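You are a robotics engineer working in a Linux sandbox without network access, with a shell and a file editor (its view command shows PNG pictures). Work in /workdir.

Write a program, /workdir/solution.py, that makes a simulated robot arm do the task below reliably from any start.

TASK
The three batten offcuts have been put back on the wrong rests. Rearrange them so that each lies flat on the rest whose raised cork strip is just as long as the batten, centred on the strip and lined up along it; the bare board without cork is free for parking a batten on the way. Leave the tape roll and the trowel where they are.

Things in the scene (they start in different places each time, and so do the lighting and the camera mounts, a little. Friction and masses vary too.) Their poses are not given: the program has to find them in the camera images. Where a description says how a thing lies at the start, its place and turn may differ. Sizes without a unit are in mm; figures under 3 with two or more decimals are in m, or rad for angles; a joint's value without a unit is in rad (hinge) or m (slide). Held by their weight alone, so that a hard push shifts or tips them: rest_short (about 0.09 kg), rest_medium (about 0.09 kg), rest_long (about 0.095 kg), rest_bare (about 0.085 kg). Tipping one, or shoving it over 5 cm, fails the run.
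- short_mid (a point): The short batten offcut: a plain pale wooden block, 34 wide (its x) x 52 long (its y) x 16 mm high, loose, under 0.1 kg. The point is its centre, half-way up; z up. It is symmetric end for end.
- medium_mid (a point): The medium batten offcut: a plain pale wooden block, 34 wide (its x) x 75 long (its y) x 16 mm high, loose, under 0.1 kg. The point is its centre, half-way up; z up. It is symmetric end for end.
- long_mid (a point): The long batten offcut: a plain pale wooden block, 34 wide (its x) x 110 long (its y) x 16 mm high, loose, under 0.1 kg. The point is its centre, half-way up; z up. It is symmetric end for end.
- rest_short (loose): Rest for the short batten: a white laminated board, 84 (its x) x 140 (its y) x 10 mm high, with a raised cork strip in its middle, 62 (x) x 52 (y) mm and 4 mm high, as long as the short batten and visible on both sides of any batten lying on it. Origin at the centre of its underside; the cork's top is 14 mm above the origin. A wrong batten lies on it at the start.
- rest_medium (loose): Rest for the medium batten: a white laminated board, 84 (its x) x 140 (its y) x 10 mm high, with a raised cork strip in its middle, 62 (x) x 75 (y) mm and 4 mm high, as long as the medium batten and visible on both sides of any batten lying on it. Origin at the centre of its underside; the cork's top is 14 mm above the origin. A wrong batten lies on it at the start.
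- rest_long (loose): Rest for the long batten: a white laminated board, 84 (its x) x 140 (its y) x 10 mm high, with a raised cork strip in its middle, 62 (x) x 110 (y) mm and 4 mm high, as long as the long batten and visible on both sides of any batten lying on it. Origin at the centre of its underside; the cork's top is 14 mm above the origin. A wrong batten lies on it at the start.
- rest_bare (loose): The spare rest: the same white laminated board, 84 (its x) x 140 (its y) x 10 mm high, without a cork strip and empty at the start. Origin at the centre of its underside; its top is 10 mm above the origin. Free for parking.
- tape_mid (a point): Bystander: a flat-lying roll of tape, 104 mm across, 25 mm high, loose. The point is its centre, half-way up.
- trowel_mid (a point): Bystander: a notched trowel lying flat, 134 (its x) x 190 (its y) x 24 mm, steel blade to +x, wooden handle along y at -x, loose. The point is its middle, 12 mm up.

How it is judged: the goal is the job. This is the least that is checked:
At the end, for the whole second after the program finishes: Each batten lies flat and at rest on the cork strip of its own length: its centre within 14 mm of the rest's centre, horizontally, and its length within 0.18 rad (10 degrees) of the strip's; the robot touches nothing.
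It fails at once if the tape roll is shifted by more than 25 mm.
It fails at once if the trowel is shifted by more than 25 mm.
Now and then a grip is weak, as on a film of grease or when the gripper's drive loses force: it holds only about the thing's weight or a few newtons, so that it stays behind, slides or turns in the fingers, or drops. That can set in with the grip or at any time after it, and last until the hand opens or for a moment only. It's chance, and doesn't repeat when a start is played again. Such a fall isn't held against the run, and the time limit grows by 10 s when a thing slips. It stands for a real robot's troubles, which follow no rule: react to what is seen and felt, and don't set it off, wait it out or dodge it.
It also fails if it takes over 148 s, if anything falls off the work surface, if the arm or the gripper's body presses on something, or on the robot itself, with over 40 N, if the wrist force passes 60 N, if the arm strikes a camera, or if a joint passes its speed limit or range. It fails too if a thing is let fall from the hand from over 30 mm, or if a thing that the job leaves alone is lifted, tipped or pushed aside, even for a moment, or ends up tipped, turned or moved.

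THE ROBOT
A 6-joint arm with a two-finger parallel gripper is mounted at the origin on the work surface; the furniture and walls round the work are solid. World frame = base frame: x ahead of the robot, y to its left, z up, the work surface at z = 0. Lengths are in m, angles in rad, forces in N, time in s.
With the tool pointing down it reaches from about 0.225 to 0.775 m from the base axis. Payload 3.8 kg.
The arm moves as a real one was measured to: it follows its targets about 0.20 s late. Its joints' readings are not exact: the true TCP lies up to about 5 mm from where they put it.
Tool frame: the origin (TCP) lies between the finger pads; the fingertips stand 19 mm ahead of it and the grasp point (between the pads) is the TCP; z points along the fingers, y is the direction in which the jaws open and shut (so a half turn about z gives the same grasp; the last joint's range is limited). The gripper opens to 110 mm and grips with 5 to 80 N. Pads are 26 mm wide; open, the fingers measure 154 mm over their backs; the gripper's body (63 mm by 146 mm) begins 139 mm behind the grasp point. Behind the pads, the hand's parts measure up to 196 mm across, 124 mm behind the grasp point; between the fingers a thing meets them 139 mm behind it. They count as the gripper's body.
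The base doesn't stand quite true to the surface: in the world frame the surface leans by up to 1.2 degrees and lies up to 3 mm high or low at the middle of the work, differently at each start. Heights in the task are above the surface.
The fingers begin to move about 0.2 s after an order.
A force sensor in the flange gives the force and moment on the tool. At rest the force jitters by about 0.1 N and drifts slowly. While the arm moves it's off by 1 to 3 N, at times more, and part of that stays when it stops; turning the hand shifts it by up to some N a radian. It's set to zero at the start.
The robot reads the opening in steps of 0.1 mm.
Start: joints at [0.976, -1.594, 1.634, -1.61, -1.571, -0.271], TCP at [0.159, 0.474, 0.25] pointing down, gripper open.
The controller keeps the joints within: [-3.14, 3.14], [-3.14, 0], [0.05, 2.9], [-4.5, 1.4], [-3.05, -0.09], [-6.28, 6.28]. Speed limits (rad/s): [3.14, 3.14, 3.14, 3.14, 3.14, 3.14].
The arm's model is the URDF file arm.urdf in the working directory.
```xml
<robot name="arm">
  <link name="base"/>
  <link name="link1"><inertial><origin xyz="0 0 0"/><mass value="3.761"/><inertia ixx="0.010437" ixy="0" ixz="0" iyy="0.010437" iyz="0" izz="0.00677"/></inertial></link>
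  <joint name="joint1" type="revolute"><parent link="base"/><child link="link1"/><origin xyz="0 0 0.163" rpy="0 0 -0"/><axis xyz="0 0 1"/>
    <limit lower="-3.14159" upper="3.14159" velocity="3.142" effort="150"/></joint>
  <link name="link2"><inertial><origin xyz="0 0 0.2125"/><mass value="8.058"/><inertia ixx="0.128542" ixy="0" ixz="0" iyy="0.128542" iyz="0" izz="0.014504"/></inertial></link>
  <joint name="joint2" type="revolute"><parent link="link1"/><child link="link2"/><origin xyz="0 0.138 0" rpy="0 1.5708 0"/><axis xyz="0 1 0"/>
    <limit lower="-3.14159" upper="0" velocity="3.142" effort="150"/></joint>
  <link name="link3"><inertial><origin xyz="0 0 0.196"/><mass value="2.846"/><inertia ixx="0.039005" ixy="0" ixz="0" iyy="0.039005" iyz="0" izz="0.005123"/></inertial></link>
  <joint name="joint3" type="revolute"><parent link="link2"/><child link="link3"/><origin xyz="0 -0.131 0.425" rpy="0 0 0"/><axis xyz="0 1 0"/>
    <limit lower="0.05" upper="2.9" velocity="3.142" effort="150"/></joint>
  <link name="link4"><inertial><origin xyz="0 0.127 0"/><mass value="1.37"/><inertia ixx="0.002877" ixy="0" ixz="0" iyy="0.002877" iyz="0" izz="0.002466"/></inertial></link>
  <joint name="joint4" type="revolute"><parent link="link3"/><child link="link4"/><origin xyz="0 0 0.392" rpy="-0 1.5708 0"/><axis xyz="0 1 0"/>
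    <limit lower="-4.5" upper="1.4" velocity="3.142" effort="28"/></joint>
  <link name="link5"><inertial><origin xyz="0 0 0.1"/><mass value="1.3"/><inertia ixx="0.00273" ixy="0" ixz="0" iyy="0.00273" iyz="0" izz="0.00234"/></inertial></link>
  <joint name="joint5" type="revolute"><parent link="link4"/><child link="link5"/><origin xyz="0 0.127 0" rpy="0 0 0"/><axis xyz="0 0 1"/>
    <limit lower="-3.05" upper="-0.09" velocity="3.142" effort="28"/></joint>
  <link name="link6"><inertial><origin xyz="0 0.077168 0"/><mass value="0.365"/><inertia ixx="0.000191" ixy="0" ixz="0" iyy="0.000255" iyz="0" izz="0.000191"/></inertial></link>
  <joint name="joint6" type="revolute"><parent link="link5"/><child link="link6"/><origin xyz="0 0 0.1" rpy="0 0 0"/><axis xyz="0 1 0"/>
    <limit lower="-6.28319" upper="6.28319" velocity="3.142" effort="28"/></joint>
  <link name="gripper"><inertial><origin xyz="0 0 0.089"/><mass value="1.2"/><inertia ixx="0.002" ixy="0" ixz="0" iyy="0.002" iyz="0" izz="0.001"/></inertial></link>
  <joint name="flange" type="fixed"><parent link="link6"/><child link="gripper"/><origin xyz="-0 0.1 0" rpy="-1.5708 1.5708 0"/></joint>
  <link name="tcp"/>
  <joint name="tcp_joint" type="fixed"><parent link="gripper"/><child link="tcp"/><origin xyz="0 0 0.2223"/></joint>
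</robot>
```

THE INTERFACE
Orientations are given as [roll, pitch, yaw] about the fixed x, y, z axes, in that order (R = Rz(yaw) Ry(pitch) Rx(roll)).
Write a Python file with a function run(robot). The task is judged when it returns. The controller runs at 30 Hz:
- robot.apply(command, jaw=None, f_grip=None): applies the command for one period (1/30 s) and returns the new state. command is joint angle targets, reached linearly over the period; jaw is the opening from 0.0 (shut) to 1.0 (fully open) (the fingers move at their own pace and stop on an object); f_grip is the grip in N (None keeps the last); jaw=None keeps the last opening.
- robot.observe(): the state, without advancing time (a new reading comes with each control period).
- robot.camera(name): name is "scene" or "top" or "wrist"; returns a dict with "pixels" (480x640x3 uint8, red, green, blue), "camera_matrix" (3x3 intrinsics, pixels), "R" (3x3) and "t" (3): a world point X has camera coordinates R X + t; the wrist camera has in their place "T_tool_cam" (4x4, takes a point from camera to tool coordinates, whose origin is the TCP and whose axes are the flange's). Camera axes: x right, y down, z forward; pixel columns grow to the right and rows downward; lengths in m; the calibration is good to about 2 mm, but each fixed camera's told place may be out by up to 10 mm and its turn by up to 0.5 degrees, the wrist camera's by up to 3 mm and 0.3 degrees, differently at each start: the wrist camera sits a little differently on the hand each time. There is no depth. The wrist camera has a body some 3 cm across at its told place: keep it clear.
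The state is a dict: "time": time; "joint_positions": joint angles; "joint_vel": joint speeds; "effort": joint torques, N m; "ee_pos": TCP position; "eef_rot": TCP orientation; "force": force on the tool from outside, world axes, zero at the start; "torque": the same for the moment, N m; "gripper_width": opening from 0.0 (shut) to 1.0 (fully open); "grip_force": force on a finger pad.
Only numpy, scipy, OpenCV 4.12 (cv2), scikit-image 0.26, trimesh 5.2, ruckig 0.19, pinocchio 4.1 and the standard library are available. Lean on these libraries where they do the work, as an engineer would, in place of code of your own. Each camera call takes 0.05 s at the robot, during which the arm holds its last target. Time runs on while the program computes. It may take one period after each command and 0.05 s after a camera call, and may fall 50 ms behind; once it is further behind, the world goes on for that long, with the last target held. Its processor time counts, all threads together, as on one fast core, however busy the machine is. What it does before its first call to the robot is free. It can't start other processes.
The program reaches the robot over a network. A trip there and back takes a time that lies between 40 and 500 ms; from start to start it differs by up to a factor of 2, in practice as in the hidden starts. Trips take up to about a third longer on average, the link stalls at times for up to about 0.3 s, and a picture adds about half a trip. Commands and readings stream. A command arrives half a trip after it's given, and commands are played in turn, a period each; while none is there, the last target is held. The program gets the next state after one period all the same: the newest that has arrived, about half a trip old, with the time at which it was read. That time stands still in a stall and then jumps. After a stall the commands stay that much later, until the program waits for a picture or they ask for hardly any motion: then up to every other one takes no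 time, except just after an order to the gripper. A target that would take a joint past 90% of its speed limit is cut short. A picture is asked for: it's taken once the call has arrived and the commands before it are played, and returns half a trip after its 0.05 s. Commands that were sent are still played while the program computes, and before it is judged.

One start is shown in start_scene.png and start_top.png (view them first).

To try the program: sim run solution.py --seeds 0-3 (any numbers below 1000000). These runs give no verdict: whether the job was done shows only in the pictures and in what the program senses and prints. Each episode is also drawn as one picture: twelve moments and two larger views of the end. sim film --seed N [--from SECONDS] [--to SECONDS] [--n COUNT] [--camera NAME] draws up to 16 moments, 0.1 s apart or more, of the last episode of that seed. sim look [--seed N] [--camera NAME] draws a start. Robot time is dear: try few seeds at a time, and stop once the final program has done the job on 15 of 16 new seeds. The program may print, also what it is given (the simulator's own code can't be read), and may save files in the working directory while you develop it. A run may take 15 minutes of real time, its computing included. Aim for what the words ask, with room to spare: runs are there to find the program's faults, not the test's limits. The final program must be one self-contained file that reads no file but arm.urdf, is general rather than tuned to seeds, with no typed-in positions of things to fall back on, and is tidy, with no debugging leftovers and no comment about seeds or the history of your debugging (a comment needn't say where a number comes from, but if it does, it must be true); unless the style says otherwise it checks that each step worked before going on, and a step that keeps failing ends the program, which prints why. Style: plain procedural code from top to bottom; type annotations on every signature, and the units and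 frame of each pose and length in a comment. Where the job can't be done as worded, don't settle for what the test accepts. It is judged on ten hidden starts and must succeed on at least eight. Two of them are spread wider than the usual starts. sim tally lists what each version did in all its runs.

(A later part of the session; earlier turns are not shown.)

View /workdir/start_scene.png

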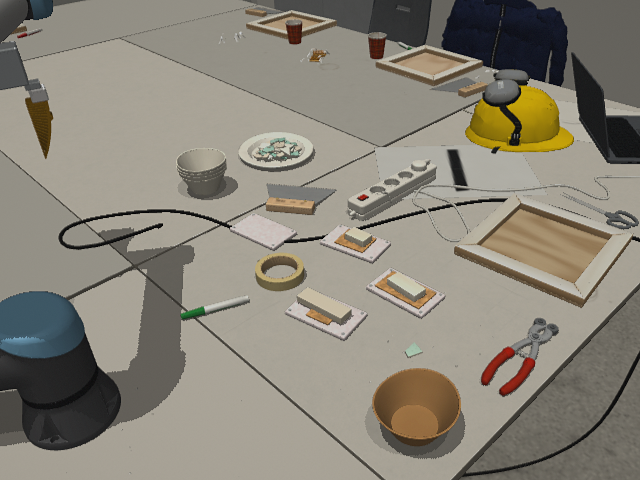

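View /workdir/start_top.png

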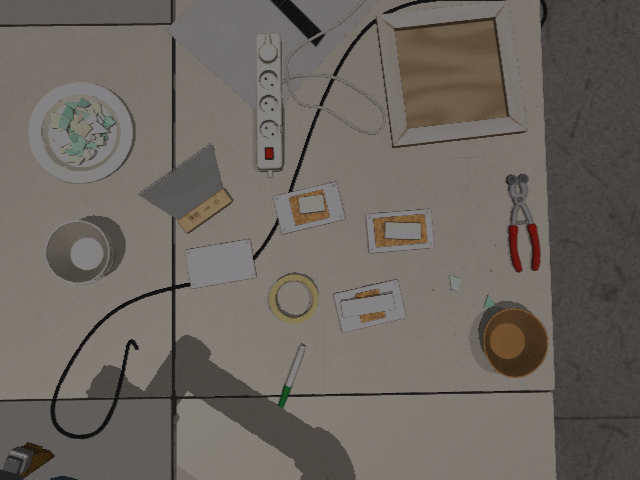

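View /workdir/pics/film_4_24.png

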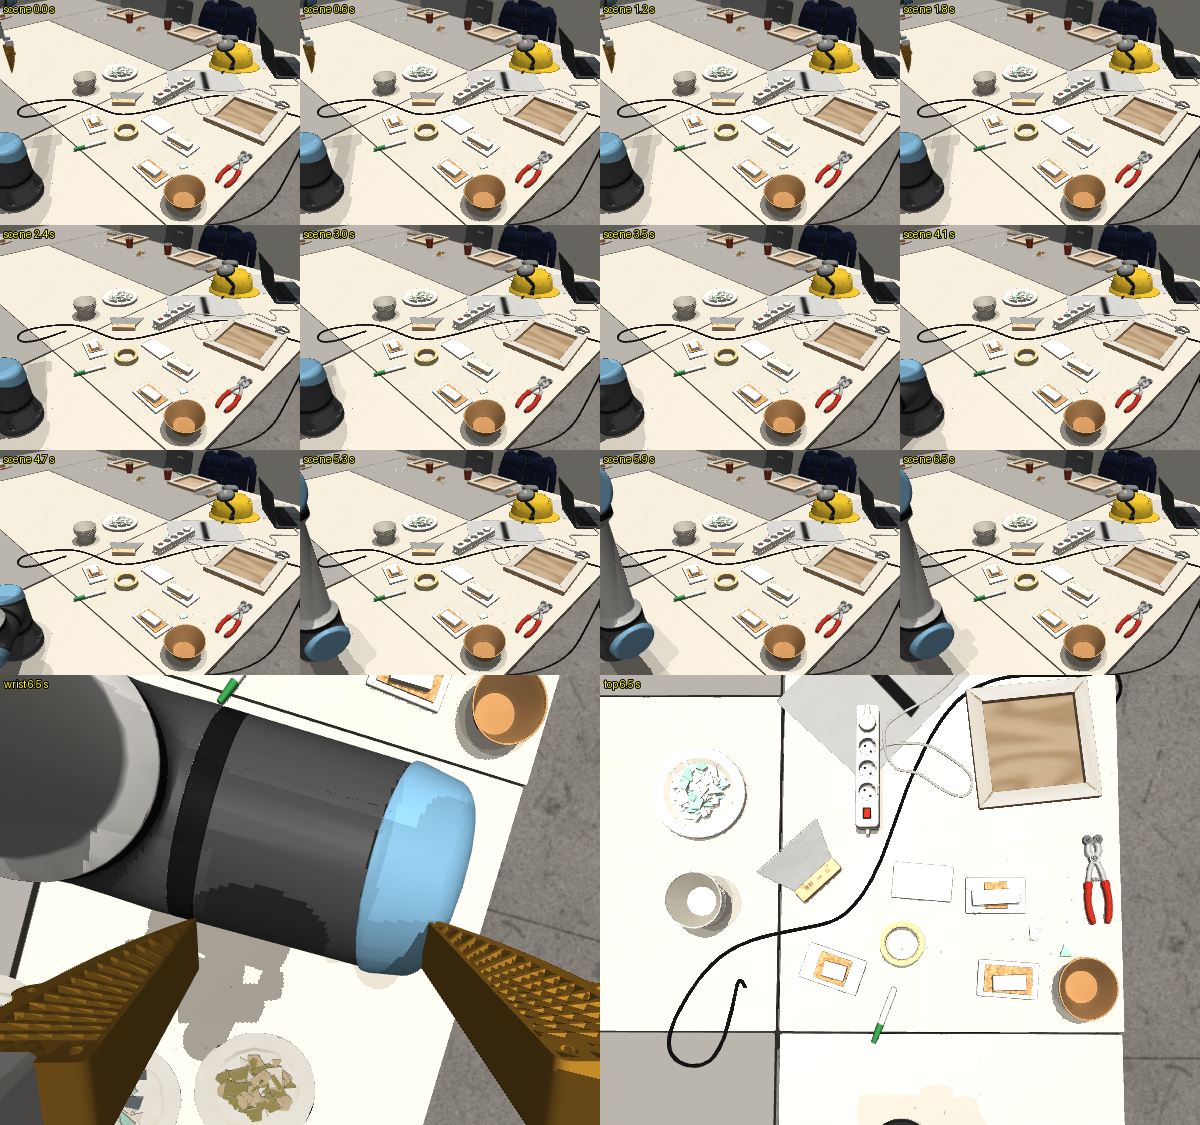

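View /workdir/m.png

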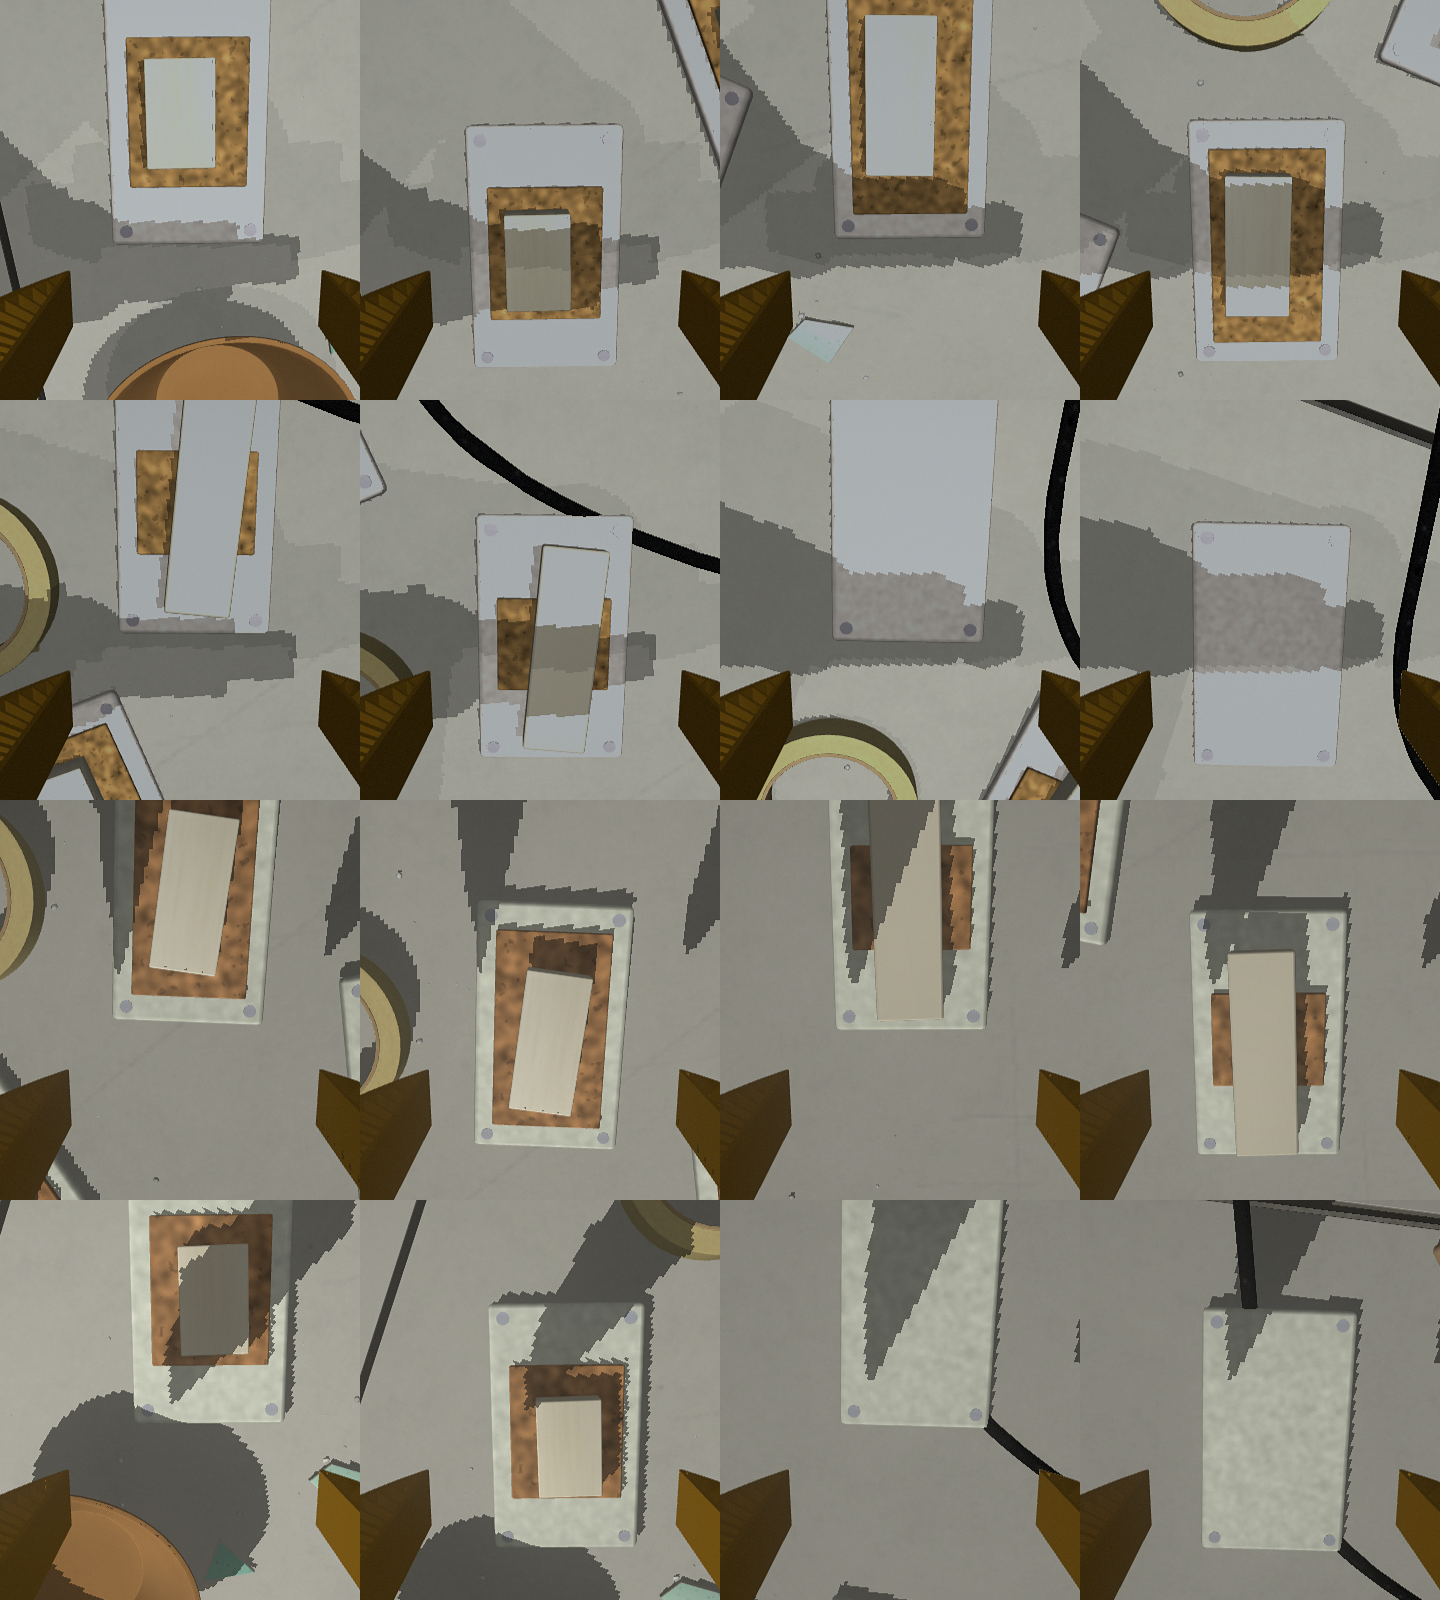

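```bash
cd /workdir; cat > solution.py <<'E'
"""Move three battens onto the rests whose cork strips match their lengths.

The top camera proposes where the boards are. The wrist camera measures each board, its
cork and its batten by fitting their edges. One batten is parked on the bare board and the
others go home in turn. Each placement is inspected; a lost batten is found and taken again.

Lengths are in m, angles in rad, forces in N, times in s. A pose is a 4x4 matrix in the
world (base) frame unless said otherwise. The frame of a board or a batten has its origin
at the centre of the top face, x along the length and z up.
"""
from dataclasses import dataclass, field
from itertools import product
from typing import Any, Callable

import cv2
import numpy as np
import pinocchio as pin
import ruckig
from scipy.ndimage import distance_transform_edt, map_coordinates
from scipy.optimize import least_squares

Array = np.ndarray

# The things (m).
LENGTH = {"short": 0.052, "medium": 0.075, "long": 0.110}  # of a batten and of its cork
BATTEN_WIDTH, BATTEN_HEIGHT = 0.034, 0.016
BOARD_LENGTH, BOARD_WIDTH, BOARD_HEIGHT = 0.140, 0.084, 0.010
CORK_WIDTH, CORK_HEIGHT = 0.062, 0.004
BARE = "bare"

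# The robot.
PERIOD = 1 / 30                 # s
REACH = (0.24, 0.765)           # m from the base axis, tool pointing down
JAW_SPAN = 0.110                # m, fully open
TIP_AHEAD = 0.019               # m, fingertips along the tool's z
PAD_WIDTH = 0.026               # m, along the tool's x
MAX_JOINT_SPEED = 2.4           # rad/s
HAND_DOWN = np.diag([1.0, -1.0, -1.0, 1.0])  # turns a z-up frame into a tool frame

# The handling.
LOOK_HEIGHT = 0.090             # m, TCP above a board while looking at it
LOOK_AHEAD = 0.020              # m, TCP past the middle of what it looks at, along its x
LIFT = 0.036                    # m, batten above its seat while carried
TIP_CLEARANCE = 0.004           # m, fingertips above the underside of the gripped batten
JAW_READY = 0.050               # m, opening round a batten
GRIP = 18.0                     # N
TRAVEL_SPEED, CARRY_SPEED, NEAR_SPEED, CREEP_SPEED = 0.35, 0.22, 0.10, 0.012  # m/s
TOUCH_FORCE, BUMP_FORCE = 3.0, 15.0  # N, change that stops a creeping and a faster move
SEAT_OFFSET, SEAT_ANGLE = 0.006, 0.08  # m and rad, a batten further off is placed again
MIN_SUPPORT = 0.55              # share of a fitted outline that the picture must confirm
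ATTEMPTS = 5
LAST_RECHECK_TIME = 130.0       # s, no repeat inspection is begun after this

# Degrees of freedom of a fit, as indices into (x, y, z, roll, pitch, yaw) of the thing's frame.
SLIDE, LEVEL, FREE = [0, 1, 5], [0, 1, 2, 5], [0, 1, 2, 3, 4, 5]

cv2.setNumThreads(1)
MODEL = pin.buildModelFromUrdf("arm.urdf")
DATA = MODEL.createData()
TCP = MODEL.getFrameId("tcp")


class StepFailed(Exception):
    """A step cannot be done; the message says why."""


@dataclass
class Arm:
    robot: Any
    target: Array               # joint angles last commanded, rad
    state: dict[str, Any]       # newest reading
    camera_shift: Array = field(default_factory=lambda: np.zeros(3))  # m, tool frame


@dataclass
class View:
    image: Array                # log colour, with the hue differences doubled
    projection: Array           # 3x4, world point (m) to pixel
    eye: Array                  # the camera's place, m, world


@dataclass
class Scene:
    rests: dict[str, Array]     # pose of each board
    holder: dict[str, str]      # name of the rest that each batten lies on
    clearance: Array            # distance to the nearest bystander, m, on a grid
    grid: Array                 # 3x3, world (x, y, 1) in m to the grid's (column, row, 1)


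# ---------------------------------------------------------------- geometry

def shift(x: float = 0.0, y: float = 0.0, z: float = 0.0, yaw: float = 0.0) -> Array:
    """Pose with the given offset (m) and turn about z (rad)."""
    cos, sin = np.cos(yaw), np.sin(yaw)
    return np.array([[cos, -sin, 0, x], [sin, cos, 0, y], [0, 0, 1, z], [0, 0, 0, 1.0]])


def heading(pose: Array) -> float:
    """Direction of a pose's x axis about its parent frame's z, rad."""
    return float(np.arctan2(pose[1, 0], pose[0, 0]))


def facing(pose: Array, reference: Array) -> Array:
    """The pose or its end-for-end twin, whichever points along the reference pose."""
    return pose if pose[:3, 0] @ reference[:3, 0] >= 0 else pose @ shift(yaw=np.pi)


def gap(first: Array, second: Array) -> float:
    """Horizontal distance between two poses, m."""
    return float(np.linalg.norm(first[:2, 3] - second[:2, 3]))


def reachable(pose: Array) -> bool:
    return REACH[0] < np.hypot(pose[0, 3], pose[1, 3]) < REACH[1]


def seat(rest: Array, rest_name: str) -> Array:
    """Pose of a batten lying centred on the rest."""
    return rest @ shift(z=BATTEN_HEIGHT + (0.0 if rest_name == BARE else CORK_HEIGHT))


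def tool_pose(joints: Array) -> Array:
    pin.framesForwardKinematics(MODEL, DATA, joints)
    return DATA.oMf[TCP].homogeneous.copy()


def solve_joints(pose: Array, joints: Array) -> Array:
    """Joint angles (rad) for a tool pose, starting from those of a pose close by."""
    for _ in range(10):
        error = pin.log6(np.linalg.inv(tool_pose(joints)) @ pose).vector
        if np.linalg.norm(error) < 1e-6:
            return joints
        joints = joints + np.linalg.solve(pin.computeFrameJacobian(MODEL, DATA, joints, TCP), error)
    raise StepFailed(f"the arm cannot reach {pose[:3, 3].round(3)}")


# ---------------------------------------------------------------- vision

def make_view(picture: dict[str, Any], camera_from_world: Array) -> View:
    log = np.log(picture["pixels"].astype(np.float32) + 8)
    image = cv2.transform(log, 2 * np.eye(3, dtype=np.float32) - np.float32(1 / 3))
    return View(cv2.GaussianBlur(image, (0, 0), 0.6),
                picture["camera_matrix"] @ camera_from_world[:3],
                np.linalg.inv(camera_from_world)[:3, 3])


def top_view(arm: Arm) -> View:
    picture = arm.robot.camera("top")
    return make_view(picture, np.vstack([np.c_[picture["R"], picture["t"]], [0, 0, 0, 1]]))


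def wrist_view(arm: Arm) -> View:
    """Picture from the wrist; the arm must have settled."""
    picture = arm.robot.camera("wrist")
    camera = tool_pose(arm.state["joint_positions"]) @ shift(*arm.camera_shift) @ picture["T_tool_cam"]
    return make_view(picture, np.linalg.inv(camera))


def project(view: View, pose: Array, points: Array) -> Array:
    """Pixels of points (m) given in the pose's frame."""
    matrix = view.projection @ pose
    rays = points @ matrix[:, :3].T + matrix[:, 3]
    return rays[..., :2] / rays[..., 2:]


def rectify(view: View, plane: Array, cell: float, half: int) -> Array:
    """The picture on the xy plane of a pose: columns along x, rows along y, `cell` m apart."""
    grid = np.array([[cell, 0, -cell * half], [0, cell, -cell * half], [0, 0, 0], [0, 0, 1]])
    return cv2.warpPerspective(view.image, view.projection @ plane @ grid, (2 * half + 1,) * 2,
                               flags=cv2.INTER_LINEAR | cv2.WARP_INVERSE_MAP,
                               borderMode=cv2.BORDER_REPLICATE)


def warmth(image: Array) -> Array:
    """Log of red over blue: high on cork, tape and varnished wood, and little changed by shade."""
    return (image[..., 0] - image[..., 2]) / 2


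def edge_evidence(image: Array) -> list[Array]:
    """How clearly (0 to 1) each pixel lies on a column-wise and on a row-wise edge."""
    gradients = [cv2.Sobel(image, -1, dx, 1 - dx, scale=1 / 8) for dx in (1, 0)]
    mean = np.full((1, 3), 1 / 3, np.float32)
    evidence = []
    for axis, window in enumerate([(1, 5), (5, 1)]):
        across, along = (cv2.blur(cv2.transform(cv2.blur(gradients[i], window) ** 2, mean), (3, 3))
                         for i in (axis, 1 - axis))
        evidence.append(np.maximum(across - 8 * along, 0) / (across + 0.006 ** 2))
    return evidence


def find_rectangles(view: View, plane: Array, radius: float, cell: float,
                    sizes: list[tuple[float, float]], turn: float) -> list[Array]:
    """Poses of the likeliest rectangles of the (length, width) sizes in m, best first.

    The search covers the plane's xy within `radius` (m) of its origin and `turn` (rad) of its x.
    """
    cell_pixels = np.linalg.norm(np.diff(project(view, plane, np.array([[0, 0, 0], [0, cell, 0]])), axis=0))
    view = View(cv2.GaussianBlur(view.image, (0, 0), 0.35 * cell_pixels), view.projection, view.eye)
    half = int((radius + max(sizes)[0] / 2) / cell) + 2
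    rows, columns = np.ogrid[-half:half + 1, -half:half + 1]
    inside = (np.hypot(rows, columns) * cell <= radius).astype(np.float32)
    found = []
    for yaw in np.arange(-turn, turn, np.radians(3)):
        turned = plane @ shift(yaw=yaw)
        ends, sides = edge_evidence(rectify(view, turned, cell, half))
        for length, width in sizes:
            a, b = round(length / 2 / cell), round(width / 2 / cell)
            end, side = cv2.blur(ends, (1, 2 * b + 1)), cv2.blur(sides, (2 * a + 1, 1))
            score = (np.roll(end, a, 1) * np.roll(end, -a, 1)
                     * np.roll(side, b, 0) * np.roll(side, -b, 0) * inside)
            for _ in range(4):
                _, best, _, (column, row) = cv2.minMaxLoc(score)
                if best > 0:
                    found.append((best, turned @ shift((column - half) * cell, (row - half) * cell)))
                cv2.circle(score, (column, row), b, 0, -1)
    distinct: list[Array] = []
    for _, pose in sorted(found, key=lambda item: -item[0]):
        if len(distinct) < 10 and all(gap(pose, other) > 0.6 * sizes[0][1] for other in distinct):
            distinct.append(pose)
    return distinct


def outline(length: float, width: float, z: float = 0.0) -> Array:
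    """A rectangle's four edges as pairs of points, m, in the thing's frame."""
    corners = np.array([[1, -1, 0], [1, 1, 0], [-1, 1, 0], [-1, -1, 0]]) * [length / 2, width / 2, 0]
    return np.stack([corners, np.roll(corners, -1, 0)], 1) + [0, 0, z]


def batten_edges(name: str, pose: Array, view: View) -> Array:
    """The top edges, and the lower edges of the sides that show plainly; m, batten frame."""
    top = outline(LENGTH[name], BATTEN_WIDTH)
    eye = (np.linalg.inv(pose) @ np.append(view.eye, 1))[:3]
    beyond = np.array([eye[0], eye[1], -eye[0], -eye[1]]) - np.tile([LENGTH[name], BATTEN_WIDTH], 2) / 2
    return np.concatenate([top, top[beyond > 0.12 * eye[2]] - [0, 0, BATTEN_HEIGHT]])


def match_edges(view: View, pose: Array, edges: Array, reach: float) -> tuple[Array, ...]:
    """Look within `reach` pixels to either side of short pieces of the edges (m, pose's frame).

    Returns for each piece: its middle (m, pose's frame), the pixel where the picture shows it,
    its normal in the picture, how clearly it shows (0 to 1) and the index of its edge.
    """
    counts = np.maximum(np.linalg.norm(edges[:, 1] - edges[:, 0], axis=1) / 0.007, 2).astype(int)
    index = np.repeat(np.arange(len(edges)), counts)
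    share = np.concatenate([0.06 + 0.88 * (np.arange(n) + 0.5) / n for n in counts])[:, None]
    points = edges[index, 0] * (1 - share) + edges[index, 1] * share
    along = np.diff(project(view, pose, edges), axis=1)[index, 0]
    along /= np.linalg.norm(along, axis=1, keepdims=True)
    normal = along[:, ::-1] * [1, -1]
    middle = project(view, pose, points)

    offsets = np.arange(-reach - 1, reach + 1.25, 0.5)
    pixels = (middle[:, None, None] + offsets[:, None, None] * normal[:, None, None]
              + np.arange(-5, 6)[:, None] * along[:, None, None])
    patches = cv2.remap(view.image, pixels.reshape(len(points), -1, 2).astype(np.float32), None,
                        cv2.INTER_LINEAR, borderMode=cv2.BORDER_REPLICATE).reshape(*pixels.shape[:3], 3)
    steps = patches[:, 2:] - patches[:, :-2]
    # A straight edge makes the same step all along the piece; grain and ragged shadows do not.
    strength = np.linalg.norm(steps.mean(2), axis=-1) - 0.7 * np.linalg.norm(steps.std(2), axis=-1)
    offsets = offsets[1:-1]
    clarity = np.maximum(strength, 0) ** 2
    peak = (clarity ** 0.25 * np.exp(-0.5 * (offsets / reach) ** 2)).argmax(1)
    local = clarity * (np.abs(offsets - offsets[peak, None]) <= 1) + 1e-12
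    offset = (local * offsets).sum(1) / local.sum(1)
    best = clarity[np.arange(len(peak)), peak]
    return points, middle + offset[:, None] * normal, normal, best / (best + 0.01 ** 2), index


def nudge(pose: Array, freedom: list[int], values: Array) -> Array:
    """The pose moved in its own frame along the given degrees of freedom (m, rad)."""
    twist = np.zeros(6)
    twist[freedom] = values
    return pose @ pin.exp6(twist).homogeneous


def edge_misses(values: Array, pose: Array, freedom: list[int], views: list[View],
                matches: list[tuple[Array, ...]]) -> Array:
    """Weighted distances (pixels) from the nudged model's edges to those seen."""
    moved = nudge(pose, freedom, values)
    misses = [((project(view, moved, points) - seen) * normal).sum(1) * clarity
              for view, (points, seen, normal, clarity, _) in zip(views, matches)]
    return np.concatenate(misses + [values])


def fit_edges(views: list[View], pose: Array, freedom: list[int],
              model: Callable[[Array, View], Array], reach: float = 4.0) -> tuple[Array, float]:
    """Refine a pose until the model's edges lie on those seen; also rate the match from 0 to 1."""
    for window in (reach, (reach + 2) / 2, 2.0):
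        matches = [match_edges(view, pose, model(pose, view), window) for view in views]
        solution = least_squares(edge_misses, np.zeros(len(freedom)), loss="soft_l1", f_scale=window / 6,
                                 x_scale="jac", max_nfev=6, args=(pose, freedom, views, matches))
        pose = nudge(pose, freedom, solution.x)
    support = []
    for view in views:
        points, seen, _, clarity, index = match_edges(view, pose, model(pose, view), 2.0)
        miss = np.linalg.norm(seen - project(view, pose, points), axis=1)
        support.extend(np.bincount(index, clarity * np.exp(-(miss / 1.6) ** 4)) / np.bincount(index))
    return pose, float(np.exp(np.log(np.array(support) + 0.02).mean()))


def fit_board(view: View, guess: Array) -> Array | None:
    """Pose of the board near the guessed pose, or None. Its apparent size gives its height."""
    edges = outline(BOARD_LENGTH, BOARD_WIDTH)
    starts = find_rectangles(view, guess, 0.035, 0.002, [(BOARD_LENGTH, BOARD_WIDTH)], 0.16)[:1]
    fits = [fit_edges([view], start @ shift(z=z), LEVEL, lambda *_: edges)
            for start in starts for z in (-0.006, 0.0, 0.006)]
    pose, support = max(fits, key=lambda fit: fit[1], default=(None, 0.0))
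    print('   board', round(support, 2))
    return pose if support > MIN_SUPPORT else None


def name_rest(view: View, board: Array) -> str:
    """Which rest a board is, from how far the cork reaches along it."""
    half = 70  # cells of 1 mm
    warm = warmth(rectify(view, board @ shift(z=CORK_HEIGHT), 0.001, half))
    distance = np.abs(np.arange(-half, half + 1)) * 0.001  # m from the board's middle
    strip = warm[distance < CORK_WIDTH / 2 - 0.002]
    rim = warm[(distance > CORK_WIDTH / 2 + 0.003) & (distance < BOARD_WIDTH / 2 - 0.003)]
    profile = np.percentile(strip, 82, axis=0) - np.median(rim)
    name, inner, threshold = BARE, 0.0, 0.3
    for longer, length in LENGTH.items():
        level = np.median(profile[(distance > inner + 0.002) & (distance < length / 2 - 0.002)])
        print('   cork', longer, round(level, 2))
        if level < threshold:
            break
        name, inner, threshold = longer, length / 2, max(threshold, 0.55 * level)
    return name


def fit_seated_batten(view: View, name: str, place: Array) -> tuple[Array, float]:
    """Pose and support of the named batten if it lies flat near the seat pose `place`."""
    starts = find_rectangles(view, place, 0.025, 0.001, [(LENGTH[name], BATTEN_WIDTH)], 0.42)[:2]
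    fits = [fit_edges([view], start @ shift(x), SLIDE, lambda pose, seen: batten_edges(name, pose, seen), 3.0)
            for start in starts for x in (0.0, 0.002)]
    return max(fits, key=lambda fit: fit[1], default=(place, 0.0))


def fit_loose_batten(views: list[View], name: str, guess: Array) -> tuple[Array, float]:
    """Pose and support of a batten of unknown height and tilt, guessed from the first view."""
    ray = views[0].eye - guess[:3, 3]
    fits = []
    for rise, pitch in product((-0.008, 0.0, 0.008, 0.016, 0.024), (0.0, -0.2, 0.2)):
        start = nudge(shift(*(ray * rise / ray[2])) @ guess, [4], np.array([pitch]))
        fits.append(fit_edges(views, start, FREE, lambda pose, seen: batten_edges(name, pose, seen), 6.0))
    return max(fits, key=lambda fit: fit[1])


def calibrate_camera(arm: Arm) -> None:
    """Correct the wrist camera's told place with the open fingertips, whose place is known."""
    tool = tool_pose(arm.state["joint_positions"])
    x, y = PAD_WIDTH / 2 - 0.003, arm.state["gripper_width"] * JAW_SPAN / 2  # m, tool frame
    tips = np.array([[[-x, side, TIP_AHEAD], [x, side, TIP_AHEAD]] for side in (-y, y)])
    pose, support = fit_edges([wrist_view(arm)], tool, [1, 2], lambda *_: tips, 12.0)
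    error = (np.linalg.inv(tool) @ pose)[:3, 3]
    print('   tips', error.round(4), round(support, 2))
    if support > MIN_SUPPORT and np.linalg.norm(error) < 0.007:
        arm.camera_shift = arm.camera_shift - error


def map_bystanders(view: View, middle: Array, rests: dict[str, Array]) -> tuple[Array, Array]:
    """Scene.clearance and Scene.grid round the pose `middle`, from the top view."""
    cell, half = 0.002, 250
    grid = np.array([[1 / cell, 0, half - middle[0, 3] / cell], [0, 1 / cell, half - middle[1, 3] / cell], [0, 0, 1]])
    warm = cv2.blur(warmth(rectify(view, shift(*middle[:3, 3]), cell, half)), (3, 3))
    coloured = (warm > np.median(warm) + 0.16).astype(np.uint8)
    for rest in rests.values():
        corners = outline(BOARD_LENGTH + 0.02, BOARD_WIDTH + 0.02)[:, 0] @ rest[:2, :3].T + rest[:2, 3]
        cv2.fillConvexPoly(coloured, (corners @ grid[:2, :2].T + grid[:2, 2]).astype(np.int32), 0)
    coloured = cv2.morphologyEx(coloured, cv2.MORPH_OPEN, np.ones((3, 3)))
    return distance_transform_edt(coloured == 0) * cell, grid


# ---------------------------------------------------------------- motion

def command(arm: Arm, joints: Array, opening: float | None = None) -> None:
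    """Send one period's joint target (rad) and, if given, a jaw opening (m)."""
    arm.target = joints
    arm.state = arm.robot.apply(joints, jaw=None if opening is None else opening / JAW_SPAN, f_grip=GRIP)


def jaw_opening(arm: Arm) -> float:
    """Distance between the pads, m."""
    return arm.state["gripper_width"] * JAW_SPAN


def holding(arm: Arm) -> bool:
    return abs(jaw_opening(arm) - BATTEN_WIDTH) < 0.004


def settle(arm: Arm) -> None:
    """Wait until the joints have caught up with their targets."""
    for _ in range(90):
        command(arm, arm.target)
        if np.abs(arm.state["joint_positions"] - arm.target).max() < 5e-4:
            return


def set_jaw(arm: Arm, opening: float) -> None:
    """Open to the given width (m) and wait for it."""
    for _ in range(90):
        command(arm, arm.target, opening)
        if abs(jaw_opening(arm) - opening) < 0.0015:
            return
    raise StepFailed("the gripper does not open")


def curve(start: Array, via: Array, end: Array, shares: Array) -> Array:
    """Points of the quadratic Bezier curve with these control points (m, world)."""
    s = shares[:, None]
    return (1 - s) ** 2 * start + 2 * s * (1 - s) * via + s ** 2 * end


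def plan(joints: Array, goal: Array, speed: float, via: Array | None) -> Array:
    """Joint targets, one a period, along a line or a curve bent towards `via` (m, world)."""
    start = tool_pose(joints)
    via = (start[:3, 3] + goal[:3, 3]) / 2 if via is None else via
    turn = pin.log3(start[:3, :3].T @ goal[:3, :3])
    length = 2 * max(np.linalg.norm(via - start[:3, 3]), np.linalg.norm(via - goal[:3, 3]), 1e-4)
    angle = max(np.linalg.norm(turn), 1e-3)
    request = ruckig.InputParameter(1)
    request.current_position, request.target_position = [0.0], [1.0]
    request.max_velocity = [min(speed / length, 1.2 / angle)]
    request.max_acceleration = [min(0.7 / length, 3.0 / angle)]
    request.max_jerk = [min(5.0 / length, 20.0 / angle)]
    profile = ruckig.Trajectory(1)
    ruckig.Ruckig(1).calculate(request, profile)
    times = np.linspace(0, profile.duration, int(profile.duration / PERIOD) + 2)[1:]
    shares = np.array([profile.at_time(time)[0][0] for time in times])
    path = [joints]
    for share, point in zip(shares, curve(start[:3, 3], via, goal[:3, 3], shares)):
        path.append(solve_joints(pin.SE3(start[:3, :3] @ pin.exp3(turn * share), point).homogeneous, path[-1]))
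    targets = np.array(path)
    if (np.abs(np.diff(targets, axis=0)).max() > MAX_JOINT_SPEED * PERIOD
            or (targets < MODEL.lowerPositionLimit + 0.02).any()
            or (targets > MODEL.upperPositionLimit - 0.02).any()):
        raise StepFailed(f"the way to {goal[:3, 3].round(3)} would pass a joint's limit")
    return targets[1:]


def move(arm: Arm, goal: Array, speed: float, opening: float | None = None,
         via: Array | None = None, loaded: bool = False) -> bool:
    """Move the tool to a pose at up to `speed` (m/s). False if a carried batten is lost."""
    for joints in plan(arm.target, goal, speed, via):
        command(arm, joints, opening)
        if loaded and not holding(arm):
            return False
    return True


def lower(arm: Arm, goal: Array, speed: float, limit: float, loaded: bool = False) -> bool:
    """Go down to a tool pose, watching the force. False if the way ended early.

    On a push of over `limit` (N), or if the batten is lost, the hand backs off to just above
    where it was then read to be.
    """
    targets = plan(arm.target, goal, speed, None)
    unloaded = arm.state["force"][2]
    for step in range(len(targets) + 60):
        command(arm, targets[min(step, len(targets) - 1)])
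        if arm.state["force"][2] - unloaded > limit or (loaded and not holding(arm)):
            print('   stop', round(arm.state["force"][2] - unloaded, 1), round(arm.state["ee_pos"][2] - goal[2, 3], 4))
            move(arm, shift(z=0.001) @ tool_pose(arm.state["joint_positions"]), NEAR_SPEED)
            settle(arm)
            return False
        if step >= len(targets) and np.abs(arm.state["joint_positions"] - arm.target).max() < 6e-4:
            break
    return True


def rise(arm: Arm, height: float) -> None:
    """Lift the tool straight up to a world height (m), unless it is there already."""
    here = tool_pose(arm.target)
    if here[2, 3] < height - 0.002:
        move(arm, shift(z=height - here[2, 3]) @ here, TRAVEL_SPEED)


def look(arm: Arm, pose: Array, ahead: float = LOOK_AHEAD, aside: float = 0.0) -> View:
    """Wrist view of a level pose at board height, with the TCP offset (m) in the pose's frame."""
    goal = pose @ shift(ahead, aside, LOOK_HEIGHT) @ HAND_DOWN
    rise(arm, goal[2, 3] - 0.02)
    move(arm, goal, TRAVEL_SPEED, JAW_SPAN)
    settle(arm)
    set_jaw(arm, JAW_SPAN)
    return wrist_view(arm)


def choose_via(scene: Scene, name: str, start: Array, end: Array) -> Array:
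    """Control point (m, world) of a carry that keeps off the bystanders and the other battens."""
    others = [scene.rests[rest][:2, 3] for batten, rest in scene.holder.items() if batten != name]
    sideways = np.cross([0, 0, 1], end - start)
    best_cost, best_via = np.inf, (start + end) / 2
    for share, bend in product((0.25, 0.5, 0.75), np.linspace(-0.9, 0.9, 19)):
        via = start + share * (end - start) + bend * sideways
        points = curve(start, via, end, np.linspace(0, 1, 40))[:, :2]
        cells = points @ scene.grid[:2, :2].T + scene.grid[:2, 2]
        clearance = map_coordinates(scene.clearance, cells.T[::-1], order=1)
        nearest = np.min([np.linalg.norm(points - other, axis=1) for other in others], axis=0)
        radius = np.linalg.norm(points, axis=1)
        risk = (30 * np.maximum(1 - clearance / 0.075, 0) + 15 * np.maximum(1 - nearest / 0.11, 0)
                + 1000 * ((radius < REACH[0] + 0.04) | (radius > REACH[1] - 0.02)))
        cost = (1 + risk[1:]) @ np.linalg.norm(np.diff(points, axis=0), axis=1)
        if cost < best_cost:
            best_cost, best_via = cost, via
    return best_via


# ---------------------------------------------------------------- the job

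def survey(arm: Arm) -> Scene:
    """Find the four rests and tell which batten lies on which."""
    home = tool_pose(arm.target)
    overview = top_view(arm)
    calibrate_camera(arm)
    middle = shift(x=np.mean(REACH), z=BOARD_HEIGHT)  # of the reach in front of the robot
    guesses = [facing(pose, home) for pose in
               find_rectangles(overview, middle, 0.45, 0.002, [(BOARD_LENGTH, BOARD_WIDTH)], np.pi / 2)
               if reachable(pose)]
    guesses[:4] = sorted(guesses[:4], key=lambda pose: -pose[1, 3])
    rests: dict[str, Array] = {}
    holder: dict[str, str] = {}
    for guess, ahead in [(guess, LOOK_AHEAD) for guess in guesses[:4]] + list(product(guesses, [0.0])):
        if any(gap(guess, rest) < BOARD_WIDTH for rest in rests.values()):
            continue
        view = look(arm, guess, ahead)
        board = fit_board(view, guess)
        if board is None:
            continue
        rest = name_rest(view, board)
        if rest in rests:
            continue
        if rest != BARE:
            support = {name: fit_seated_batten(view, name, seat(board, rest))[1]
                       for name in LENGTH if name not in holder}
            print('   batten', support)
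            name = max(support, key=support.get)
            if support[name] < MIN_SUPPORT:
                continue
            holder[name] = rest
        rests[rest] = board
        if len(rests) == 4:
            return Scene(rests, holder, *map_bystanders(overview, middle, rests))
    raise StepFailed(f"not all rests and battens were found, only: {', '.join(rests) or 'none'}")


def inspect(arm: Arm, scene: Scene, name: str, rest: str) -> Array | None:
    """Measure a rest afresh and return the pose of the batten on it, or None if it is not seen."""
    for ahead in (LOOK_AHEAD, -LOOK_AHEAD):
        view = look(arm, scene.rests[rest], ahead)
        board = fit_board(view, scene.rests[rest])
        if board is not None:
            board[2, 3] = scene.rests[rest][2, 3]
            scene.rests[rest] = board
        pose, support = fit_seated_batten(view, name, seat(scene.rests[rest], rest))
        print('   seated', round(support, 2))
        if support > MIN_SUPPORT:
            return pose
    return None


def well_seated(scene: Scene, pose: Array | None, rest: str) -> bool:
    if pose is None:
        return False
    local = np.linalg.inv(scene.rests[rest]) @ pose  # board frame
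    print(f"  on the {rest} rest: {1000 * np.hypot(*local[:2, 3]):.1f} mm and "
          f"{np.degrees(abs(heading(local))):.1f} degrees off")
    slack = 2 if rest == BARE else 1
    return np.hypot(*local[:2, 3]) < slack * SEAT_OFFSET and abs(heading(local)) < slack * SEAT_ANGLE


def search(arm: Arm, scene: Scene, name: str) -> Array:
    """Pose of a batten lost near the hand, measured from two sides."""
    lost = tool_pose(arm.state["joint_positions"])
    level = min(scene.rests.values(), key=lambda rest: gap(rest, lost))[2, 3]  # m, board height
    others = [scene.rests[rest] for batten, rest in scene.holder.items() if batten != name]
    sizes = [(LENGTH[name] * scale, BATTEN_WIDTH) for scale in (1.0, 0.93, 1.06)]
    rise(arm, level + LOOK_HEIGHT - 0.02)
    for x, y in [(0, 0), (-0.07, 0), (0.07, 0), (0, -0.09), (0, 0.09)]:
        spot = shift(*lost[:2, 3], level, heading(lost)) @ shift(x, y)
        if not reachable(spot):
            continue
        first = look(arm, spot @ shift(z=0.02))
        guesses = find_rectangles(first, spot @ shift(z=0.012), 0.11, 0.0015, sizes, np.pi / 2)
        guesses = [pose for pose in guesses if reachable(pose) and all(gap(pose, other) > 0.02 for other in others)]
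        for guess in guesses[:2]:
            base = shift(z=level - guess[2, 3]) @ guess
            here = tool_pose(arm.target)
            offset = max(product((-0.045, 0.035), (-0.035, 0.035)), key=lambda xy: gap(base @ shift(*xy), here))
            pose, support = fit_loose_batten([first, look(arm, base, *offset)], name, guess)
            print('   loose', round(support, 2), pose[:3, 3].round(4), round(level, 4), pin.rpy.matrixToRpy(pose[:3, :3]).round(2))
            if support > MIN_SUPPORT and pose[2, 2] > np.cos(0.7) and -0.002 < pose[2, 3] - level < 0.045:
                return pose if pose[2, 2] < np.cos(0.07) else shift(*pose[:3, 3], heading(pose))
    raise StepFailed(f"the {name} batten was lost and cannot be found")


def pick(arm: Arm, pose: Array, creep: float) -> Array | None:
    """Grip the batten at `pose`, creeping the last `creep` m. Returns the tool's pose in the
    batten's frame, or None if the batten is not in the hand."""
    grasp = pose @ shift(z=TIP_AHEAD + TIP_CLEARANCE - BATTEN_HEIGHT) @ HAND_DOWN
    move(arm, grasp @ shift(z=-creep), 2 * NEAR_SPEED, JAW_READY)
    settle(arm)
    set_jaw(arm, JAW_READY)
    lower(arm, grasp, CREEP_SPEED, TOUCH_FORCE)
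    hold = np.linalg.inv(pose) @ tool_pose(arm.target)
    if hold[2, 3] > TIP_AHEAD - 0.001:
        return None
    steady = 0
    for _ in range(75):
        command(arm, arm.target, 0.0)
        steady = steady + 1 if holding(arm) else 0
        if steady >= 8 or jaw_opening(arm) < BATTEN_WIDTH / 2:
            break
    print('   grip', round(jaw_opening(arm), 4), round(arm.state["grip_force"], 1))
    return hold if holding(arm) else None


def carry(arm: Arm, scene: Scene, name: str, hold: Array, rest: str) -> bool:
    """Carry the gripped batten to a rest and set it down. False if it is lost on the way."""
    goal = seat(scene.rests[rest], rest) @ hold
    over = shift(z=LIFT + (CORK_HEIGHT if rest == BARE else 0.0)) @ goal
    here = tool_pose(arm.target)
    lifted = shift(z=max(over[2, 3] - here[2, 3], LIFT - 0.01)) @ here
    via = choose_via(scene, name, lifted[:3, 3], over[:3, 3])
    if not (move(arm, lifted, NEAR_SPEED, loaded=True) and move(arm, over, CARRY_SPEED, via=via, loaded=True)):
        return False
    if lower(arm, shift(z=BATTEN_HEIGHT - 0.002) @ goal, NEAR_SPEED, BUMP_FORCE, loaded=True) or holding(arm):
        lower(arm, shift(z=-0.001) @ goal, CREEP_SPEED, TOUCH_FORCE, loaded=True)
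    return holding(arm)


def transfer(arm: Arm, scene: Scene, name: str, rest: str) -> None:
    """Bring a batten to a rest and see that it lies well there, trying again if it does not."""
    print(f"{name} batten to the {rest} rest", arm.state["time"])
    pose = inspect(arm, scene, name, scene.holder[name])
    for _ in range(ATTEMPTS):
        creep = BATTEN_HEIGHT if pose is not None else 2 * BATTEN_HEIGHT
        hold = pick(arm, search(arm, scene, name) if pose is None else pose, creep)
        placed = hold is not None and carry(arm, scene, name, hold, rest)
        if not placed:
            print("  the grip missed" if hold is None else "  the batten slipped out", arm.state["time"])
        set_jaw(arm, JAW_READY)
        if placed and well_seated(scene, inspect(arm, scene, name, rest), rest):
            scene.holder[name] = rest
            return
        pose = None
    raise StepFailed(f"the {name} batten is not on the {rest} rest after {ATTEMPTS} attempts")


def rearrange(arm: Arm, scene: Scene) -> None:
    """Send each batten home, parking one whenever all the rests that are needed are taken."""
    while wrong := [name for name, rest in scene.holder.items() if rest != name]:
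        ready = [name for name in wrong if name not in scene.holder.values()]
        if ready:
            last = ready[0]
            transfer(arm, scene, last, last)
        else:
            last = min(wrong, key=lambda name: gap(scene.rests[scene.holder[name]], scene.rests[BARE]))
            transfer(arm, scene, last, BARE)


def recheck(arm: Arm, scene: Scene) -> None:
    """See that no batten was disturbed after it was placed."""
    hand = tool_pose(arm.target)
    for name in sorted(LENGTH, key=lambda name: gap(scene.rests[name], hand))[1:]:
        if arm.state["time"] < LAST_RECHECK_TIME and not well_seated(scene, inspect(arm, scene, name, name), name):
            transfer(arm, scene, name, name)


def run(robot: Any) -> None:
    state = robot.observe()
    arm = Arm(robot, np.array(state["joint_positions"]), state)
    try:
        scene = survey(arm)
        print(scene.holder, {k: v[:3, 3].round(4) for k, v in scene.rests.items()})
        rearrange(arm, scene)
        recheck(arm, scene)
        print("Done: each batten lies on its own rest.")
    except StepFailed as failure:
        print(f"Stopped: {failure}.")
E
cat > dev/t2.py <<'E'
import sys,pickle,time;sys.path.insert(0,'.')
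from solution import *
np.set_printoptions(precision=4,suppress=True,linewidth=200)
for i in range(2):
    c,v,l=pickle.load(open(f'dev/s{i}.pkl','rb'))
    print('=====',[0.0121,0.0050][i])
    for j,(p,T,k) in enumerate(v):
        if j%2==0 and j<8: continue
        view=make_view(p,np.linalg.inv(T@p['T_tool_cam']))
        if j<8:
            tips=np.array([[[-.01,s,.019],[.01,s,.019]] for s in(-.055,.055)])
            P,s=fit_edges([view],T,[1,2],lambda *_:tips,12.);print('tips',(np.linalg.inv(T)@P)[:3,3],s)
        g=facing(shift(k[1],k[2],.01,k[3]+np.pi/2),T);t=time.time()
        b=fit_board(view,g)
        if b is None: continue
        r=name_rest(view,b);print(r,b[:3,3],time.time()-t)
        for n in LENGTH:
            t=time.time();P,s=fit_seated_batten(view,n,seat(b,r));print('  ',n,round(s,2),P[:3,3],heading(P),round(time.time()-t,2))
            if s>.6 and j<8:
                p0,T0,_=v[j-1];v0=make_view(p0,np.linalg.inv(T0@p0['T_tool_cam']));t=time.time()
                P,s=fit_loose_batten([view,v0],n,P);print('   stereo',round(s,2),P[:3,3],pin.rpy.matrixToRpy(P[:3,:3]),time.time()-t)
E
python dev/t2.py
```

```text
===== 0.0121
tips [-0.     -0.0003 -0.003 ] 1.0199682660470877
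   board 1.01
   cork short 0.75
   cork medium 0.77
   cork long 0.0
medium [ 0.379  -0.2429  0.0072] 0.037618398666381836
   short 0.94 [ 0.3751 -0.2429  0.0272] -1.7079945241087138 0.03
   stereo 0.82 [ 0.3761 -0.2416  0.0335] [-0.0326  0.0145 -1.714 ] 0.1488933563232422
   medium 0.39 [ 0.372  -0.2648  0.0272] -1.7103995575146724 0.03
   long 0.29 [ 0.3775 -0.2259  0.0272] -1.7113087026567235 0.04
tips [-0.     -0.0003 -0.003 ] 1.0199730884719846
   board 1.01
   cork short 0.75
   cork medium 0.76
   cork long 0.77
long [ 0.5112 -0.1669  0.0051] 0.02631521224975586
   short 0.94 [ 0.5022 -0.1527  0.0251] -1.3192867751313042 0.03
   stereo 0.57 [ 0.5026 -0.1516  0.0313] [-0.049   0.0394 -1.3196] 0.14573216438293457
   medium 0.87 [ 0.5051 -0.164   0.0251] -1.3180933581885275 0.03
   stereo 0.88 [ 0.5054 -0.1627  0.0315] [-0.0105  0.0302 -1.3171] 0.1531362533569336
   long 0.36 [ 0.5059 -0.1669  0.0251] -1.3178032679352891 0.04
tips [-0.     -0.0003 -0.003 ] 1.0199678617710126
   board 1.01
   cork short 0.75
   cork medium 0.09
short [0.5864 0.0093 0.0048] 0.026912212371826172
   short 0.33 [ 0.59   -0.0021  0.0248] -1.762683250356211 0.03
   medium 0.39 [ 0.5876 -0.0146  0.0248] -1.763322710232847 0.03
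   long 1.0 [0.5921 0.0076 0.0248] -1.7743549408003103 0.04
   stereo 0.57 [0.5927 0.0075 0.0222] [ 0.0262 -0.0604 -1.7829] 0.1752924919128418
tips [-0.      0.001   0.0032] 0.9590864853219266
   board 1.01
   cork short 0.09
bare [0.4465 0.1528 0.0072] 0.027481555938720703
   short 0.52 [0.4306 0.1675 0.0232] -1.2634146831125554 0.03
   medium 0.27 [0.4224 0.1532 0.0232] -1.2816577934621802 0.03
   long 0.43 [0.4266 0.1393 0.0232] -1.2774876149368397 0.04
   board 0.69
   cork short -0.0
bare [0.4486 0.1537 0.009 ] 0.028439760208129883
   short 0.36 [0.4518 0.171  0.025 ] -1.2924236511983065 0.03
   medium 0.36 [0.4701 0.1647 0.025 ] -1.0868071537480875 0.04
   long 0.3 [0.4267 0.1415 0.025 ] -1.2723261391854328 0.04
===== 0.005
tips [-0.      0.0005 -0.0018] 1.0199111129104357
   board 0.99
   cork short 0.54
   cork medium 0.54
   cork long 0.55
long [ 0.5266 -0.0955  0.0027] 0.028919219970703125
   short 0.45 [ 0.5389 -0.0896  0.0227] -1.8903674495066587 0.03
   medium 0.79 [ 0.5258 -0.0979  0.0227] -1.867267607380658 0.03
   stereo 0.8 [ 0.5264 -0.0967  0.0296] [-0.0001  0.0303 -1.8666] 0.15379095077514648
   long 0.87 [ 0.5306 -0.0819  0.0227] -1.8661225559509638 0.04
   stereo 0.51 [ 0.5318 -0.08    0.0217] [ 0.0611 -0.163  -1.8698] 0.17289519309997559
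tips [ 0.      0.0005 -0.0018] 1.0199066615093708
   board 0.9
   cork short 0.52
   cork medium 0.08
short [ 0.6444 -0.2212  0.0066] 0.026214122772216797
   short 0.42 [ 0.6408 -0.1977  0.0266] -1.5335701536818829 0.03
   medium 0.4 [ 0.6412 -0.2091  0.0266] -1.5322670997648196 0.03
   long 0.95 [ 0.6417 -0.227   0.0266] -1.5433791778094206 0.04
   stereo 0.52 [ 0.6424 -0.2264  0.0276] [ 0.0069 -0.0289 -1.5398] 0.17994475364685059
tips [ 0.      0.0005 -0.0019] 1.0199111405713015
   board 0.99
   cork short 0.5
   cork medium 0.53
   cork long 0.0
medium [ 0.3835 -0.2367  0.0045] 0.027977466583251953
   short 0.43 [ 0.3645 -0.2512  0.0245] -1.1931049006332266 0.03
   medium 0.57 [ 0.3832 -0.2345  0.0245] -1.1644127903414931 0.03
   long 0.48 [ 0.3866 -0.2424  0.0245] -1.1646286265863393 0.04
tips [ 0.      0.0005 -0.0018] 1.0199059527818621
   board 0.97
   cork short 0.0
bare [0.5281 0.1609 0.0006] 0.02731156349182129
   short 0.26 [0.5502 0.1588 0.0166] -1.4897441989850781 0.03
   medium 0.34 [0.5052 0.1553 0.0166] -1.4951630516959236 0.03
   long 0.34 [0.5486 0.1773 0.0166] -1.4903100170401118 0.04
   board 0.86
   cork short 0.0
bare [0.5285 0.1614 0.0022] 0.0276949405670166
   short 0.23 [0.5033 0.1646 0.0182] -1.6146910567806785 0.03
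   medium 0.35 [0.5356 0.138  0.0182] -1.4870131651978498 0.03
   long 0.3 [0.5263 0.1777 0.0182] -1.3384342875265731 0.04
```

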